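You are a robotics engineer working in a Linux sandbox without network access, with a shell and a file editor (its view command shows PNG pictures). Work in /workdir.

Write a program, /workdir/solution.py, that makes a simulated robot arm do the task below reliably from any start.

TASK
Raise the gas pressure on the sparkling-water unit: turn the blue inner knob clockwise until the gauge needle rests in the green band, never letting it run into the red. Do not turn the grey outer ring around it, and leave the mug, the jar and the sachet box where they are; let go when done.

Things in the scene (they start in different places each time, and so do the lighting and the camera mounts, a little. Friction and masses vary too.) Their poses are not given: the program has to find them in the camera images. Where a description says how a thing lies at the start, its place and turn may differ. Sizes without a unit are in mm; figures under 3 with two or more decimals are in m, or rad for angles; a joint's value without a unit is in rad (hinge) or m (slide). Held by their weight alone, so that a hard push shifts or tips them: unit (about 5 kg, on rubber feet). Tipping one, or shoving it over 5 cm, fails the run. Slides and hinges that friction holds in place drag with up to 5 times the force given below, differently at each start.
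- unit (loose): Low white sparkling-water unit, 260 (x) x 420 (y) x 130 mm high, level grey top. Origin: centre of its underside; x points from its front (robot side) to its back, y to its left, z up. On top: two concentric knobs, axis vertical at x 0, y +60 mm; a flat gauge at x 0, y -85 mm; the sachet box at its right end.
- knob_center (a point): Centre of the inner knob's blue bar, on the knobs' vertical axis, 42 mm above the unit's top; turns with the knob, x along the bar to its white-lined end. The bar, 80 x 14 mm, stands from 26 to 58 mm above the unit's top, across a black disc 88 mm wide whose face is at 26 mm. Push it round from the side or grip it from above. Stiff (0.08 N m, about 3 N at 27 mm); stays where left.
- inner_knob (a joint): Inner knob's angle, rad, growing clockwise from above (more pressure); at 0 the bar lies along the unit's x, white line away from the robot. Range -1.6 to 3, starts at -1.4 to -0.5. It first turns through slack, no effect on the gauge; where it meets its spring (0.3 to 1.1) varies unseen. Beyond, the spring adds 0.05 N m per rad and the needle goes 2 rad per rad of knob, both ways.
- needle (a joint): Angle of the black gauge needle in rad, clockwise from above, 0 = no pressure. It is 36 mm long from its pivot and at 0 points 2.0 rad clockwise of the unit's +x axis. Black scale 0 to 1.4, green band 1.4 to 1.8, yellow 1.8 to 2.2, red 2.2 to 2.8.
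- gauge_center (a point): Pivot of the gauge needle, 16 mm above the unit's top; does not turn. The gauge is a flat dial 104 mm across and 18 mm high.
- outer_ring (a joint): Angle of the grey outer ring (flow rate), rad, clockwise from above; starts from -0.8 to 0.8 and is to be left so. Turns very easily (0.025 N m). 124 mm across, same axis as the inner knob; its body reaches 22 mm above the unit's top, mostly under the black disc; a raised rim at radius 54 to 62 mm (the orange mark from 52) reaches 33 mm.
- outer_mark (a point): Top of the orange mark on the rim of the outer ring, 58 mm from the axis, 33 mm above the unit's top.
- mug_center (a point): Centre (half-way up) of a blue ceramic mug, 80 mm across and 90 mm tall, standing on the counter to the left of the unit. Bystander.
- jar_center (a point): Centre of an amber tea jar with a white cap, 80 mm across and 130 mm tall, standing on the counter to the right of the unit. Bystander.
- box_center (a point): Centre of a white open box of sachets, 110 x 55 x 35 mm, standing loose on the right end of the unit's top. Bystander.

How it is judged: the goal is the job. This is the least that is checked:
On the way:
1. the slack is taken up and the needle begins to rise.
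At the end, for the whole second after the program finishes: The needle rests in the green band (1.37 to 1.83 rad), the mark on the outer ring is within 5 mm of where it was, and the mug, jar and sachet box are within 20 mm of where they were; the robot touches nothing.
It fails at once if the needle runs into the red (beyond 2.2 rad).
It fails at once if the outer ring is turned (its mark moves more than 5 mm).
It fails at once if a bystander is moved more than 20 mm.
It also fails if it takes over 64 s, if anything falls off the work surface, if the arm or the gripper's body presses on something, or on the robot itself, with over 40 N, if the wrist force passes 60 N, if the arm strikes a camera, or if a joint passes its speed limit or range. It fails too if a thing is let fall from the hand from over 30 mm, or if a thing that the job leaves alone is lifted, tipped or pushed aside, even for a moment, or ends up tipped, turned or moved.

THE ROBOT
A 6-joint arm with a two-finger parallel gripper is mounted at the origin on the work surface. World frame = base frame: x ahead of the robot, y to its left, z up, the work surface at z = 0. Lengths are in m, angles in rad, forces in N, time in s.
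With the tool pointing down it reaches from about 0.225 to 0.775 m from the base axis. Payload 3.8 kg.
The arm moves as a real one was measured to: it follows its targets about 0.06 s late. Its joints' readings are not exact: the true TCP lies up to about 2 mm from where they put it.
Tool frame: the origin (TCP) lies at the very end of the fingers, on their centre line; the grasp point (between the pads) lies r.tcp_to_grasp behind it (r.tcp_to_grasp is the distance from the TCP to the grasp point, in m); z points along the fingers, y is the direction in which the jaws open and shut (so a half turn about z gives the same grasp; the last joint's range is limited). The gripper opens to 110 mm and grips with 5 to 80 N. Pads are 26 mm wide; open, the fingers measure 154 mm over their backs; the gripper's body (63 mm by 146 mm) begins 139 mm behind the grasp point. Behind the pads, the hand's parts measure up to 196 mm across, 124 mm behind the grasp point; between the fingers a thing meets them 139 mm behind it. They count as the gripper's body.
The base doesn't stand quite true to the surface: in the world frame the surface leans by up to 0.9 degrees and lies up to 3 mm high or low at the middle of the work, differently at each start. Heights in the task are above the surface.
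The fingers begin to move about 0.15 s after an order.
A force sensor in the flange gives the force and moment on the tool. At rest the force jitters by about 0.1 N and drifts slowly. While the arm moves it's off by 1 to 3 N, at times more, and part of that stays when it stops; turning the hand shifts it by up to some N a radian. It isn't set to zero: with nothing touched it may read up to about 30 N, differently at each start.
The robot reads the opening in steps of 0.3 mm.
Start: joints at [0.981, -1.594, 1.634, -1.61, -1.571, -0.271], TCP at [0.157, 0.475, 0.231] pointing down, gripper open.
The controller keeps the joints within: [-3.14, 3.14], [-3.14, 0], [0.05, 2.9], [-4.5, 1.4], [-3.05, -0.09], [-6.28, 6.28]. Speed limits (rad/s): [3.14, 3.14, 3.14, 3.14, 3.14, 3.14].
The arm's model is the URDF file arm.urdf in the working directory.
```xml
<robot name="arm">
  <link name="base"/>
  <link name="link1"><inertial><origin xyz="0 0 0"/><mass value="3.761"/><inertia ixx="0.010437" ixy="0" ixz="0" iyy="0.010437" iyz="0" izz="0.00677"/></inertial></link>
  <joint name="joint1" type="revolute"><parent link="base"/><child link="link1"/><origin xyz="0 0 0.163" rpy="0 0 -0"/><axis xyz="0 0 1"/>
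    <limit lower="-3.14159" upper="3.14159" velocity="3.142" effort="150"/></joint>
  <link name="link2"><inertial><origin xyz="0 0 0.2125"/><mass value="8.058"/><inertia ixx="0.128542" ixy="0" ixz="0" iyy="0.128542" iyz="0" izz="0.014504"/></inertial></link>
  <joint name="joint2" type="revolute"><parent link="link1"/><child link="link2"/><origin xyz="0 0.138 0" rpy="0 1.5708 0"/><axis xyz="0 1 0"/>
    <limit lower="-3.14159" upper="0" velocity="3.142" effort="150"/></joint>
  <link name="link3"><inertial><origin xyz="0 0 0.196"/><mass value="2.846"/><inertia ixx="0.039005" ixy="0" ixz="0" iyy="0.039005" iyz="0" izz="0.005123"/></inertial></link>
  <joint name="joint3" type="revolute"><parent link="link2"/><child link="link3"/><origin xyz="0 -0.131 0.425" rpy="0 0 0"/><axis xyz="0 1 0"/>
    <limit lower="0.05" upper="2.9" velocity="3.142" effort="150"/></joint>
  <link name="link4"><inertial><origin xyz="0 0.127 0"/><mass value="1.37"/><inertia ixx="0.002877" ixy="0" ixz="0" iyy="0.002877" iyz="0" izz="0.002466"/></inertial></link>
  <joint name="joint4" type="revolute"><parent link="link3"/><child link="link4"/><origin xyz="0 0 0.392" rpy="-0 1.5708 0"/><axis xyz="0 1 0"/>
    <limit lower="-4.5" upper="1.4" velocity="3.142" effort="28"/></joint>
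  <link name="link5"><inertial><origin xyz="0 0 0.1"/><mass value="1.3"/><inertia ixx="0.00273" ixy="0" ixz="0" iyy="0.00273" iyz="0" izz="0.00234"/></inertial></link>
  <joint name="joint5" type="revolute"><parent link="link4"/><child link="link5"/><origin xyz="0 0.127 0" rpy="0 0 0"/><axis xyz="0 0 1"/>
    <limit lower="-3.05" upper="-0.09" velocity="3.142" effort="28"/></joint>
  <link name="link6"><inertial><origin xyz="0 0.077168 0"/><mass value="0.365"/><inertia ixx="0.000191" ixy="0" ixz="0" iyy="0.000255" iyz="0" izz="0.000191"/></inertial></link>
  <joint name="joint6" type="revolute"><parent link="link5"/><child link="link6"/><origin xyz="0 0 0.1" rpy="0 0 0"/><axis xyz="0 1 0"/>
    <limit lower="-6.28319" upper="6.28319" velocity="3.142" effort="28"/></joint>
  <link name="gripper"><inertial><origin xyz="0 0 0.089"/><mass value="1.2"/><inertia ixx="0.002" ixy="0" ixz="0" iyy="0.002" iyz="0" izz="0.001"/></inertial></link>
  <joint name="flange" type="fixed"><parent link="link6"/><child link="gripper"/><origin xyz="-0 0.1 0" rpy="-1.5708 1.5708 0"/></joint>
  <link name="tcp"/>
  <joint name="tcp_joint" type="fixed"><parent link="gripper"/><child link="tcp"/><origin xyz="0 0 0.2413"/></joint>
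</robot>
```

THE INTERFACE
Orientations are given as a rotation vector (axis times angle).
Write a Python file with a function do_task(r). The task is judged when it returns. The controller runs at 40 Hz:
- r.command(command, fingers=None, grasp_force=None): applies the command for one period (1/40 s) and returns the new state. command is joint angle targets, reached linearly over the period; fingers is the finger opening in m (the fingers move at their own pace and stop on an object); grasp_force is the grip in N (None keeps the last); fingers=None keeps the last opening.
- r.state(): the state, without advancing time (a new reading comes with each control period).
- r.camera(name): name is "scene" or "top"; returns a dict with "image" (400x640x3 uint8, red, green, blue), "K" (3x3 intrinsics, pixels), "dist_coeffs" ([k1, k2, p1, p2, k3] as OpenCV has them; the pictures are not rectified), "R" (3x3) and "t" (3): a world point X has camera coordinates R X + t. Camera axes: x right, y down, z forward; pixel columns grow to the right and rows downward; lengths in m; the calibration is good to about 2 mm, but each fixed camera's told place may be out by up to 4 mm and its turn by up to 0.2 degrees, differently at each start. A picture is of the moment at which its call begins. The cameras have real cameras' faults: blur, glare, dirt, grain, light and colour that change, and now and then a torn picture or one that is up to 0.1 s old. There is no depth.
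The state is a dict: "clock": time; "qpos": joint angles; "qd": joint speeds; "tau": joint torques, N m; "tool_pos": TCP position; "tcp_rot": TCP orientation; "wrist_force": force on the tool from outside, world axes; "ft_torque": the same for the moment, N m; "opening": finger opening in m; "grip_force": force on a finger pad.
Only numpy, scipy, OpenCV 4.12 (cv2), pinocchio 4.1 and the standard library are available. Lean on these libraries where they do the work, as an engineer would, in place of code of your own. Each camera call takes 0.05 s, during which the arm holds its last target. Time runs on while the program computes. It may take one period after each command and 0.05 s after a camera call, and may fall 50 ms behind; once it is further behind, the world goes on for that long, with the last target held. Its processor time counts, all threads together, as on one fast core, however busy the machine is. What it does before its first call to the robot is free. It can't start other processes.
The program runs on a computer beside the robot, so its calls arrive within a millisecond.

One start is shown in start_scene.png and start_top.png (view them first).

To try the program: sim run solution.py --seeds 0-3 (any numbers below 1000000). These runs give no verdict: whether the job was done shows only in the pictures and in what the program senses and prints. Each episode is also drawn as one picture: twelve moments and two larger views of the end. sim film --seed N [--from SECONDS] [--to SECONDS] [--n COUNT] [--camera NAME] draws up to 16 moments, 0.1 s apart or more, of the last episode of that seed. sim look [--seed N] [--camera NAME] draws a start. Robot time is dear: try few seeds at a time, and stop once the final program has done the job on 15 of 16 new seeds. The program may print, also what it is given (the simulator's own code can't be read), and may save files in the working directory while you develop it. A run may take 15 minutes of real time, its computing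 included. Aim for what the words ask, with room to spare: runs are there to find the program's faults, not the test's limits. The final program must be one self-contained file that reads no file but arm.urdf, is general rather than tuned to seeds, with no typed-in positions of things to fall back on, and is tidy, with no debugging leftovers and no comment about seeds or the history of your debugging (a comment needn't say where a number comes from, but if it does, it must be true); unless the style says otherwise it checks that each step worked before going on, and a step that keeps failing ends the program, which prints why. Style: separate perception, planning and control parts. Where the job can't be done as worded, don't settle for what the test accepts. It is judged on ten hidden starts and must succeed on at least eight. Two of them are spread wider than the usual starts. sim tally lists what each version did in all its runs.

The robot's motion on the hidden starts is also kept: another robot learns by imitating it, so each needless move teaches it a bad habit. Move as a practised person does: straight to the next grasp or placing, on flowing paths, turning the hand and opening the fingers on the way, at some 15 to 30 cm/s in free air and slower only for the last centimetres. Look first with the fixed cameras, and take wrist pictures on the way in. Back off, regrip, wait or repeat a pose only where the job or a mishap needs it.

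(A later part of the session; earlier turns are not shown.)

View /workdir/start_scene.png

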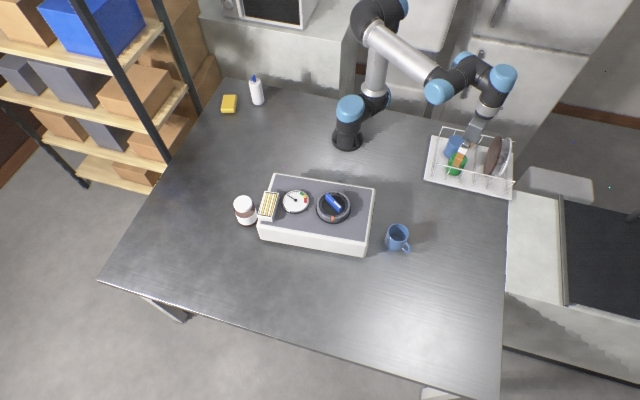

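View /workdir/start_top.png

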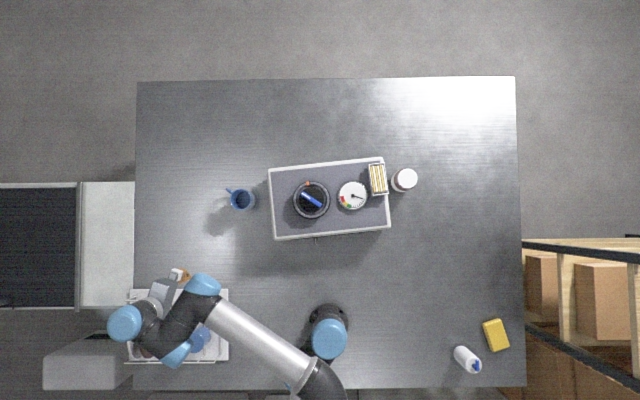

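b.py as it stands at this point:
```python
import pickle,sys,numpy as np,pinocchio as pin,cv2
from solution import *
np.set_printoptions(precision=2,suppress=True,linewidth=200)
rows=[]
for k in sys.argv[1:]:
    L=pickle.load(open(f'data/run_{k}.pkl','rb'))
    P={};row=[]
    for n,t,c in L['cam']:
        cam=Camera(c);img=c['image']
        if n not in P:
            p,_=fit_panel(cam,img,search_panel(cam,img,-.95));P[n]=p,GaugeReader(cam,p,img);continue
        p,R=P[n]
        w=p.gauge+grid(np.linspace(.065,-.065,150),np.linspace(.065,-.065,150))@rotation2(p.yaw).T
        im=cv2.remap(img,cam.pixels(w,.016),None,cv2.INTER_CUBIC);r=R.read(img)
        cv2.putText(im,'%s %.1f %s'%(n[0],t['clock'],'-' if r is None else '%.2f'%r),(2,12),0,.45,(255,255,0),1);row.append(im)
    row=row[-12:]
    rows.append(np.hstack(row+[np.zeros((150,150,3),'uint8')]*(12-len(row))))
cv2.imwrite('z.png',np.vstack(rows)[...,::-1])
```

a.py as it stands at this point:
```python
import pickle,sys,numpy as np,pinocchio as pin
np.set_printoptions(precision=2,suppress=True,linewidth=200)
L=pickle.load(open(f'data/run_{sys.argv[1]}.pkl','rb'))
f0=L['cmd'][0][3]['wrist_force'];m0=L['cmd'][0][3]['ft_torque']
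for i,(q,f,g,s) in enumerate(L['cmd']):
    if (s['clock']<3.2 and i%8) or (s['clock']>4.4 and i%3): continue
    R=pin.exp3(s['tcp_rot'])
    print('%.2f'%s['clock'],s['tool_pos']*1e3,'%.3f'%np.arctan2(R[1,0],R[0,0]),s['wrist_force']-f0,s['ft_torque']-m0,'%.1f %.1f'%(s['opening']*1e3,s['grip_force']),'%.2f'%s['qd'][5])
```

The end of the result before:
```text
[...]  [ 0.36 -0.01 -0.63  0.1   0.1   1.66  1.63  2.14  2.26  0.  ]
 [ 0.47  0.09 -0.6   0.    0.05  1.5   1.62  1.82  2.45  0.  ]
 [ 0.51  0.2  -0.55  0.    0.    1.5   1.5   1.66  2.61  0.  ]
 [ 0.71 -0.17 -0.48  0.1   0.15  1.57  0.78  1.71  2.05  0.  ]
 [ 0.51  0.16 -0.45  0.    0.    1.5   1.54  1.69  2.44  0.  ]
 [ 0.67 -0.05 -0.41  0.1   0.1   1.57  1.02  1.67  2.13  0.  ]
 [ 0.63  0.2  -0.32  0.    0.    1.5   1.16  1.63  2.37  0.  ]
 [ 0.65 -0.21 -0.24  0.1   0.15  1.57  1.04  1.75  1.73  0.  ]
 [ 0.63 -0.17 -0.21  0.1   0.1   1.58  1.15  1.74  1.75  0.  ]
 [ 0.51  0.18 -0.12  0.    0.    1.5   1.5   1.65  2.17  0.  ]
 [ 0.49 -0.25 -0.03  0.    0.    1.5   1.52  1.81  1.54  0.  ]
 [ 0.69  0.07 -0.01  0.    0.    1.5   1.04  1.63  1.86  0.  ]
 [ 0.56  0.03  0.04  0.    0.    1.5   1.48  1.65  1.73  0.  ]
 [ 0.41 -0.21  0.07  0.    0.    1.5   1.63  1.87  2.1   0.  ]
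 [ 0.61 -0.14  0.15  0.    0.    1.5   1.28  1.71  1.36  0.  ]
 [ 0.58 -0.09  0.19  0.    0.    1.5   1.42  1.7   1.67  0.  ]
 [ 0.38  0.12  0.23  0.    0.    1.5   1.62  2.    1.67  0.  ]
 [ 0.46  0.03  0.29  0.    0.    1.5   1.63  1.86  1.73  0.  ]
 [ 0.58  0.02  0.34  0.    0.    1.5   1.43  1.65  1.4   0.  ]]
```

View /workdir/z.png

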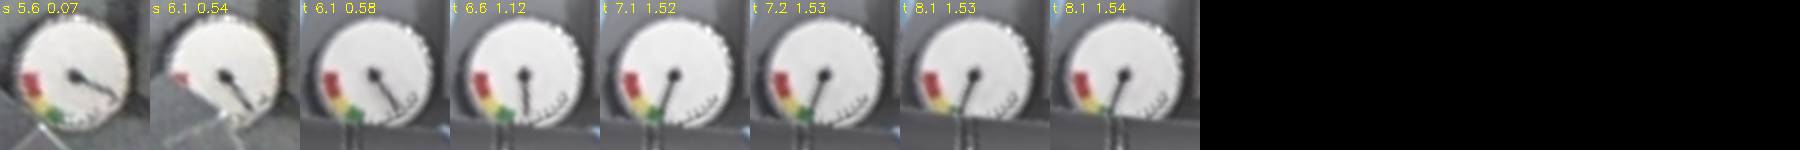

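```bash
cd /workdir; cat solution.py wrap.py > dev.py; sim run dev.py --seeds 0,6,9,11 | sed 's/np.float64//g'; python b.py 5016 6604 21408 27762; python a.py 6604 | tail -75
```

View /workdir/z.png

```text
seed 0: ran (9.52 s, 0.24 s of it while the program computed)
  peaks (forces smoothed over 0.04 s; joint_speed as a share of its limit): {'wrist_N': 7.26, 'joint_speed': 0.51}
  printed:
    locate_panel 0.00-0.34  Panel(axis=array([ 0.48628582, -0.11876738]), yaw=(-0.4134569924736797), knob=(-0.6120047725248123))
    reach 0.34-3.72 [ 0.486 -0.119  0.171 -2.943  0.1  ] 
    grip 3.72-3.99  
    observe 5.49-5.49 [0.806 0.066] 
    observe 5.92-5.92 [1.068 0.421] 
    observe 6.34-6.34 [1.331 0.929] 
    turn 3.99-6.92  
    observe 7.07-7.07 [1.651 1.553] 
    release 7.07-7.29  
    withdraw 7.29-8.07 [0.1] 
    Done: the needle rests at 1.54 rad.
    log 5016
seed 6: ran (9.42 s, 0.2 s of it while the program computed)
  peaks (forces smoothed over 0.04 s; joint_speed as a share of its limit): {'wrist_N': 18.5, 'joint_speed': 0.52}
  printed:
    locate_panel 0.00-0.30  Panel(axis=array([ 0.62695607, -0.10268788]), yaw=(-0.4788821636649579), knob=(-1.3576522191312894))
    reach 0.30-3.88 [ 0.627 -0.103  0.171 -2.263  0.2  ] 
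    grip 3.88-4.17  
    observe 6.17-6.17 [0.808 0.735] 
    observe 6.60-6.60 [1.071 1.236] 
    turn 4.17-6.97  
    observe 7.08-7.08 [1.24  1.565] 
    release 7.08-7.30  
    withdraw 7.30-8.03 [0.05] 
    Done: the needle rests at 1.58 rad.
    log 6604
seed 9: ran (9.14 s, 0.22 s of it while the program computed)
  peaks (forces smoothed over 0.04 s; joint_speed as a share of its limit): {'wrist_N': 23.15, 'joint_speed': 0.48}
  printed:
    locate_panel 0.00-0.32  Panel(axis=array([0.51347806, 0.03926649]), yaw=(0.697700860662411), knob=(-1.1047932892552947))
    reach 0.32-3.27 [ 0.513  0.039  0.171 -1.339  0.   ] 
    grip 3.27-3.57  
    observe 5.39-5.39 [0.803 0.013] 
    observe 5.82-5.82 [1.065 0.388] 
    observe 6.24-6.24 [1.328 0.905] 
    turn 3.57-6.84  
    observe 6.94-6.94 [1.663 1.589] 
    release 6.94-7.17  
    withdraw 7.17-7.74 [0.] 
    Done: the needle rests at 1.59 rad.
    log 21408
seed 11: ran (8.61 s, 0.21 s of it while the program computed)
  peaks (forces smoothed over 0.04 s; joint_speed as a share of its limit): {'wrist_N': 20.14, 'joint_speed': 0.48}
  printed:
    locate_panel 0.00-0.31  Panel(axis=array([ 0.5423414, -0.0037208]), yaw=(-0.31012579936996215), knob=(-0.7835841290596439))
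    reach 0.31-3.46 [ 0.542 -0.004  0.171 -2.668  0.   ] 
    grip 3.46-3.73  
    observe 5.36-5.36 [0.813 0.689] 
    observe 5.78-5.78 [1.075 1.19 ] 
    turn 3.73-6.18  
    observe 6.28-6.28 [1.266 1.547] 
    release 6.28-6.51  
    withdraw 6.51-7.21 [0.05] 
    Done: the needle rests at 1.56 rad.
    log 27762
seed 0 drawn, picture: /workdir/pics/film_17_0.png
seed 6 drawn, picture: /workdir/pics/film_17_6.png
seed 9 drawn, picture: /workdir/pics/film_17_9.png
seed 11 drawn, picture: /workdir/pics/film_17_11.png
4 run
3.70 [ 626.9  -102.67  180.75] -2.263 [ 1.22 -0.5   1.06] [-0.47  0.27  0.17] 40.0 0.0 0.00
3.73 [ 626.91 -102.67  179.19] -2.263 [ 1.62 -1.01  1.64] [-0.44  0.26  0.16] 40.0 0.0 0.00
3.75 [ 626.9  -102.66  177.72] -2.263 [ 1.36 -1.45  1.15] [-0.47  0.27  0.17] 40.0 0.0 -0.00
3.77 [ 626.91 -102.66  176.36] -2.263 [ 1.31 -1.3   1.39] [-0.46  0.26  0.15] 40.0 0.0 0.00
3.80 [ 626.91 -102.68  175.06] -2.263 [ 1.44 -0.73  1.32] [-0.47  0.26  0.16] 40.0 0.0 -0.00
3.83 [ 626.91 -102.67  173.84] -2.263 [ 1.54 -1.17  1.29] [-0.47  0.26  0.15] 40.0 0.0 -0.00
3.85 [ 626.9  -102.67  172.76] -2.263 [ 1.32 -0.82  0.25] [-0.49  0.26  0.16] 40.0 0.0 0.00
3.88 [ 626.91 -102.67  171.93] -2.263 [ 1.36 -1.04  0.65] [-0.48  0.27  0.16] 40.0 0.0 -0.00
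3.90 [ 626.86 -102.65  171.31] -2.263 [ 1.53 -0.63  0.73] [-0.48  0.28  0.17] 40.0 0.0 0.00
3.92 [ 626.84 -102.64  170.97] -2.263 [ 1.48 -0.61  0.49] [-0.47  0.28  0.16] 40.0 0.0 0.00
3.95 [ 626.84 -102.65  170.84] -2.263 [ 1.42 -0.54  0.86] [-0.47  0.27  0.16] 40.0 0.0 -0.00
3.98 [ 626.87 -102.65  170.83] -2.263 [ 1.51 -0.24  1.21] [-0.47  0.26  0.16] 40.0 0.0 -0.00
4.00 [ 626.91 -102.66  170.87] -2.263 [ 1.55 -0.47  1.39] [-0.46  0.26  0.15] 40.0 0.0 -0.00
4.03 [ 626.92 -102.69  170.93] -2.263 [ 1.53 -0.69  1.36] [-0.45  0.26  0.15] 40.0 0.0 0.00
4.05 [ 626.95 -102.68  170.96] -2.263 [ 1.68 -0.49  1.07] [-0.45  0.25  0.16] 37.0 0.0 0.00
4.08 [ 626.95 -102.69  170.98] -2.263 [ 1.54 -0.57  1.54] [-0.46  0.25  0.15] 30.8 0.0 0.00
4.10 [ 626.95 -102.69  170.98] -2.263 [ 1.55 -0.59  1.05] [-0.45  0.26  0.16] 23.1 0.0 0.00
4.12 [ 626.63 -102.37  170.88] -2.263 [-20.45  13.06   4.59] [4.31 6.57 1.76] 15.7 11.0 -0.00
4.15 [ 625.87 -101.56  170.56] -2.263 [-16.74  10.82   8.49] [3.78 5.87 1.6 ] 13.0 10.3 0.00
4.17 [ 625.49 -101.17  170.52] -2.263 [-10.2    6.86   6.69] [2.35 4.1  1.14] 11.8 40.0 -0.00
4.20 [ 625.44 -101.13  170.59] -2.263 [-7.86  6.3   3.85] [2.13 3.46 1.  ] 11.8 40.0 0.01
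4.22 [ 625.37 -101.05  170.59] -2.264 [-5.6   5.12  2.9 ] [1.81 2.81 0.89] 11.8 40.0 0.05
4.25 [ 625.31 -101.05  170.6 ] -2.266 [-4.38  4.76  1.75] [1.56 2.37 0.86] 11.8 40.0 0.12
4.28 [ 625.27 -101.04  170.6 ] -2.269 [-3.61  4.13  1.47] [1.31 2.11 0.92] 11.8 40.1 0.18
4.30 [ 625.25 -101.03  170.6 ] -2.274 [-3.19  3.78  1.41] [1.21 1.95 0.89] 11.8 40.1 0.26
4.33 [ 625.19 -101.01  170.55] -2.282 [-2.81  3.45  1.22] [1.12 1.81 0.87] 11.8 40.1 0.34
4.35 [ 625.15 -100.98  170.54] -2.291 [-2.46  3.74  0.62] [1.04 1.77 0.85] 11.8 40.1 0.42
4.38 [ 625.14 -100.97  170.54] -2.302 [-1.88  3.53  0.31] [0.97 1.65 0.84] 11.8 40.1 0.50
4.40 [ 625.12 -100.97  170.54] -2.315 [-1.48  3.43  0.18] [0.91 1.57 0.81] 11.8 40.1 0.58
4.45 [ 625.1  -100.92  170.54] -2.346 [-1.    2.88 -0.23] [0.81 1.45 0.79] 11.8 40.1 0.74
4.53 [ 625.06 -100.89  170.54] -2.407 [-0.98  1.49  0.49] [0.77 1.32 0.78] 11.8 40.1 0.98
4.60 [ 625.02 -100.87  170.54] -2.485 [-0.51  1.11  0.25] [0.8  1.25 0.81] 11.8 40.1 1.22
4.67 [ 624.97 -100.83  170.53] -2.580 [0.66 1.35 0.24] [0.84 1.11 0.81] 11.8 40.1 1.47
4.75 [ 624.92 -100.77  170.52] -2.689 [ 1.24  0.34 -0.37] [0.81 0.92 0.8 ] 11.8 40.1 1.60
4.83 [ 624.85 -100.7   170.53] -2.801 [ 2.81  0.83 -1.52] [0.81 0.72 0.79] 11.8 40.1 1.62
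4.90 [ 624.82 -100.66  170.55] -2.913 [ 3.14  0.31 -1.89] [0.87 0.59 0.8 ] 11.8 40.1 1.63
4.97 [ 624.79 -100.59  170.57] -3.026 [ 3.84 -1.23 -1.52] [0.94 0.32 0.82] 11.8 40.1 1.64
5.05 [ 624.76 -100.54  170.58] -3.138 [ 4.71 -1.39 -1.89] [0.99 0.03 0.81] 11.8 40.1 1.64
5.12 [ 624.79 -100.5   170.68] 3.033 [ 6.99 -2.49 -3.04] [ 1.02 -0.38  0.83] 11.8 40.1 1.64
5.20 [ 624.78 -100.42  170.7 ] 2.920 [ 6.08 -2.4  -1.96] [ 1.14 -0.61  0.87] 11.8 40.1 1.64
5.28 [ 624.75 -100.37  170.73] 2.808 [ 8.01 -2.85 -2.98] [ 1.18 -1.01  0.9 ] 11.8 40.1 1.65
5.35 [ 624.7  -100.29  170.74] 2.695 [ 8.51 -3.27 -3.16] [ 1.23 -1.34  0.95] 11.8 40.1 1.65
5.42 [ 624.71 -100.24  170.78] 2.583 [ 9.41 -4.21 -2.92] [ 1.23 -1.71  0.97] 11.8 40.1 1.64
5.50 [ 624.72 -100.17  170.73] 2.472 [10.15 -4.72 -3.11] [ 1.21 -2.06  1.  ] 11.8 40.1 1.57
5.58 [ 624.73 -100.11  170.77] 2.369 [10.78 -5.95 -3.3 ] [ 1.16 -2.41  1.02] 11.8 40.1 1.45
5.65 [ 624.75 -100.06  170.78] 2.274 [10.97 -5.64 -4.23] [ 1.15 -2.68  1.05] 11.8 40.1 1.32
5.72 [ 624.77 -100.01  170.82] 2.187 [11.14 -5.97 -4.13] [ 1.04 -3.02  1.11] 11.8 40.1 1.19
5.80 [624.77 -99.97 170.84] 2.109 [11.3  -7.52 -4.96] [ 0.94 -3.35  1.14] 11.8 40.1 1.07
5.88 [624.77 -99.92 170.87] 2.040 [12.89 -7.64 -5.08] [ 0.82 -3.66  1.18] 11.8 40.1 0.93
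5.95 [624.8  -99.89 170.95] 1.979 [12.48 -7.5  -4.87] [ 0.75 -3.73  1.18] 11.8 40.1 0.81
6.03 [624.81 -99.85 170.95] 1.925 [12.49 -8.99 -5.05] [ 0.58 -3.99  1.22] 11.8 40.1 0.76
6.10 [624.82 -99.82 170.99] 1.872 [12.35 -9.54 -4.44] [ 0.46 -4.21  1.21] 11.8 40.1 0.75
6.22 [624.85 -99.77 170.98] 1.812 [12.74 -9.99 -5.  ] [ 0.34 -4.39  1.26] 11.8 40.1 0.47
6.30 [624.84 -99.75 171.02] 1.766 [ 13.48 -10.14  -5.92] [ 0.22 -4.67  1.3 ] 11.8 40.1 0.73
6.38 [624.88 -99.72 171.02] 1.714 [ 12.96 -10.55  -5.79] [ 0.07 -4.65  1.27] 11.8 40.1 0.74
6.45 [624.92 -99.69 171.04] 1.662 [ 12.69 -11.58  -5.64] [-0.08 -4.73  1.26] 11.8 40.1 0.74
6.53 [624.93 -99.66 171.04] 1.609 [ 12.25 -11.78  -6.17] [-0.22 -4.83  1.26] 11.8 40.1 0.73
6.65 [624.97 -99.64 171.03] 1.551 [ 12.28 -12.27  -6.  ] [-0.37 -4.93  1.27] 11.8 40.1 0.42
6.72 [624.98 -99.62 171.07] 1.512 [ 13.55 -11.92  -5.95] [-0.46 -5.1   1.3 ] 11.8 40.1 0.56
6.80 [625.02 -99.59 171.06] 1.475 [ 12.59 -12.56  -5.39] [-0.63 -4.98  1.26] 11.8 40.1 0.45
6.88 [625.05 -99.6  171.08] 1.446 [ 12.4  -13.36  -5.2 ] [-0.81 -4.97  1.25] 11.8 40.1 0.33
6.95 [625.06 -99.57 171.08] 1.427 [ 11.98 -13.43  -5.11] [-0.91 -4.97  1.24] 11.8 40.1 0.21
7.12 [625.09 -99.57 171.09] 1.416 [ 12.29 -14.01  -5.57] [-1.03 -5.16  1.26] 11.8 40.1 0.00
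7.20 [625.09 -99.56 171.1 ] 1.416 [ 12.19 -13.92  -5.75] [-1.02 -5.18  1.26] 11.8 40.1 0.00
7.28 [624.32 -99.32 171.05] 1.416 [-3.08 -9.56  1.67] [ 0.08 -0.09 -0.12] 21.0 0.0 0.00
7.35 [623.67 -99.18 171.02] 1.416 [-3.6  -9.32  1.09] [ 0.1  -0.09 -0.12] 35.8 0.0 -0.00
7.42 [623.54 -99.13 172.79] 1.416 [-2.86 -8.77  0.28] [ 0.13 -0.12 -0.1 ] 39.1 0.0 -0.00
7.50 [623.48 -99.12 178.33] 1.416 [-3.35 -9.89 -0.49] [ 0.13 -0.11 -0.13] 40.0 0.0 -0.00
7.58 [623.52 -99.12 187.78] 1.416 [ -3.34 -10.17   0.01] [ 0.14 -0.1  -0.11] 40.0 0.0 -0.00
7.65 [623.53 -99.08 200.78] 1.416 [-3.08 -9.27 -0.5 ] [ 0.13 -0.1  -0.11] 40.0 0.0 0.00
7.72 [623.77 -98.38 217.33] 1.418 [ -3.27 -11.66   2.78] [-0.28 -0.04 -0.11] 40.0 0.0 -0.00
7.80 [625.54 -90.67 228.06] 1.430 [ -3.23 -10.48   4.8 ] [-0.14 -0.11 -0.11] 40.0 0.0 0.00
7.88 [626.62 -79.32 228.6 ] 1.448 [-3.01 -8.37  1.99] [ 0.27 -0.1  -0.11] 40.0 0.0 -0.00
7.95 [627.44 -71.67 228.18] 1.460 [-2.91 -8.84  1.61] [ 0.29 -0.11 -0.1 ] 40.0 0.0 -0.00
8.03 [627.84 -68.15 228.06] 1.466 [-2.96 -9.03  1.31] [ 0.24 -0.11 -0.1 ] 40.0 0.0 0.00
```

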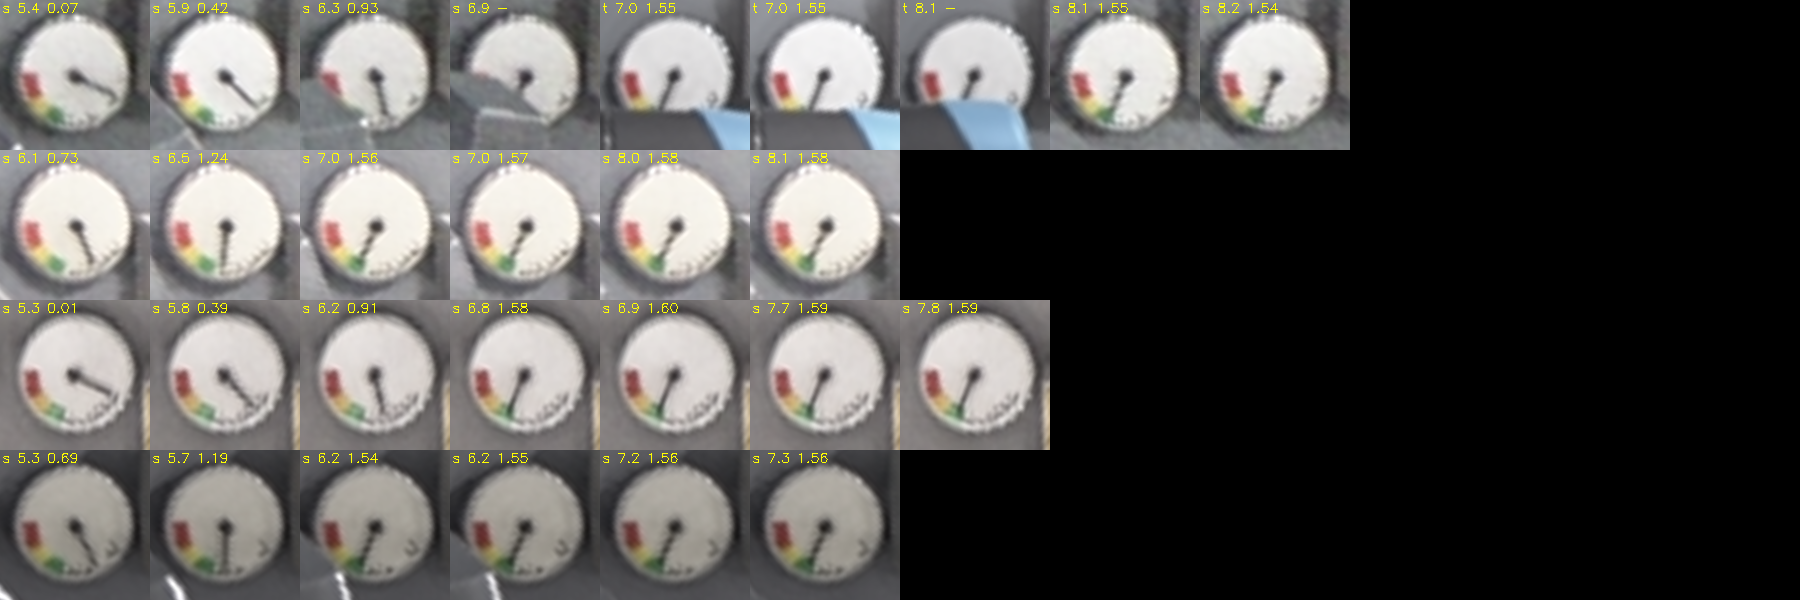

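```bash
cd /workdir; cat > f.py <<'E'
import pickle,sys,numpy as np,pinocchio as pin
np.set_printoptions(precision=2,suppress=True,linewidth=200)
for k in sys.argv[1:]:
    L=pickle.load(open(f'data/run_{k}.pkl','rb'));S=[c[3] for c in L['cmd']];T=np.array([s['clock'] for s in S])
    ev={n:(a,b) for n,a,b in L['ev']}
    def av(t0,t1):
        s=[x for x in S if t0<=x['clock']<=t1];R=pin.exp3(s[0]['tcp_rot'])
        return np.mean([x['wrist_force'] for x in s],0),np.mean([x['ft_torque'] for x in s],0),R
    print(k)
    A=[av(0,T[1]),av(ev['grip'][0],ev['grip'][0]+.15),av(ev['release'][0],ev['release'][0]+.1),av(ev['release'][1],ev['release'][1]+.12)]
    for n,(F,M,R) in zip(('start','pre','held','free'),A): print(' ',n,'world',F,M,'tool',R.T@F,R.T@M)
    R=A[3][2];dF=R.T@(A[2][0]-A[3][0]);dM=R.T@(A[2][1]-A[3][1]);print('  load',dF,dM,'lever',-dM[0]/dF[1],dM[1]/dF[0])
    g=[np.linalg.norm(x['wrist_force']-A[1][0]) for x in S if ev['grip'][0]<x['clock']<ev['grip'][1]+.2];print('  grip',np.array(g))
E
python f.py 5016 6604 21408 27762
```

```text
5016
  start world [  4.01   8.1  -13.47] [ 0.38 -0.01  0.08] tool [-8.95 -1.27 13.47] [-0.11 -0.37 -0.08]
  pre world [ 10.32   2.63 -12.84] [ 0.16 -0.05  0.1 ] tool [-9.3   0.54 13.84] [-0.15 -0.08 -0.09]
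  held world [-5.71 -7.59 -7.96] [0.01 1.6  0.3 ] tool [-8.55 -1.35  8.87] [ 1.37 -0.76 -0.44]
  free world [ -0.58  -7.79 -13.12] [-0.08 -0.21  0.07] tool [-5.76  3.25 13.77] [-0.23  0.04 -0.04]
  load [-2.8 -4.6 -4.9] [ 1.6 -0.8 -0.4] lever 0.3476652712262947 0.28579724907288606
  grip [0.45 0.2  0.18 0.49 0.35 0.29 0.26 0.11 0.2  1.97 6.55 5.54 5.19 5.1  4.65 3.74 3.51 3.66]
6604
  start world [-4.18 10.92  0.75] [ 0.4   0.18 -0.09] tool [-9.06  7.39 -0.75] [-0.29 -0.32  0.09]
  pre world [-2.63 10.19  1.8 ] [-0.08  0.42  0.07] tool [-6.41  8.53 -0.54] [-0.29  0.33 -0.01]
  held world [ 8.04 -3.2  -4.68] [-0.63 -5.    1.17] tool [-0.95  8.42  5.  ] [-5.17  0.15 -0.15]
  free world [-7.45  1.48  2.01] [ 0.49  0.06 -0.21] tool [-0.09 -7.59 -2.04] [0.17 0.48 0.18]
  load [-0.86 16.02  7.01] [-5.34 -0.33 -0.32] lever 0.3331653539828939 0.385101610281402
  grip [ 0.23  0.47  0.13  0.44  0.46  0.41  0.26  0.59  0.12 26.09 22.78 15.01 11.96  9.31  7.98  6.97  6.42  5.91  5.88]
21408
  start world [-4.14 -2.85 -6.03] [ 0.01  0.1  -0.01] tool [4.   3.04 6.03] [-0.09  0.02  0.01]
  pre world [-4.4  -1.14 -6.45] [-0.09  0.04  0.07] tool [0.1  4.54 6.45] [-0.06  0.08 -0.07]
  held world [  0.2    2.21 -14.8 ] [ 2.08 -3.4  -0.  ] tool [ 1.7   1.38 14.8 ] [-3.98 -0.19 -0.  ]
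  free world [-9.88 -4.05 -6.87] [ 0.14 -0.07 -0.18] tool [  2.21 -10.45   6.87] [-0.14  0.08  0.18]
  load [-0.49 11.86  7.93] [-3.84 -0.27 -0.18] lever 0.32361714084919335 0.5409453815846232
  grip [ 0.26  0.21  0.24  0.32  0.39  0.26  0.39  0.32  0.13 27.77 23.77 21.96 16.33 13.76 10.95  9.2   7.62  6.73  5.95]
27762
  start world [-6.14  4.33 -5.06] [ 0.07  0.   -0.07] tool [-2.19  7.19  5.06] [-0.02 -0.06  0.07]
  pre world [-7.49  4.88 -4.58] [ 0.02 -0.05 -0.09] tool [4.44 7.75 4.58] [ 0.01 -0.05  0.09]
  held world [ 10.51   7.35 -14.14] [-0.47 -5.74  0.47] tool [ 7.48 10.37 14.18] [-5.75 -0.4  -0.47]
  free world [-6.48  8.61 -5.15] [-0.08 -0.01  0.04] tool [ 8.52 -6.59  5.15] [-0.01 -0.08 -0.04]
  load [-1.04 17.    8.99] [-5.74 -0.32 -0.43] lever 0.33773722171278414 0.30431773594791894
  grip [0.29 0.41 0.14 0.21 0.21 0.43 0.2  0.44 0.39 1.31 4.48 3.75 3.57 3.32 3.09 3.3  3.95 4.03]
```

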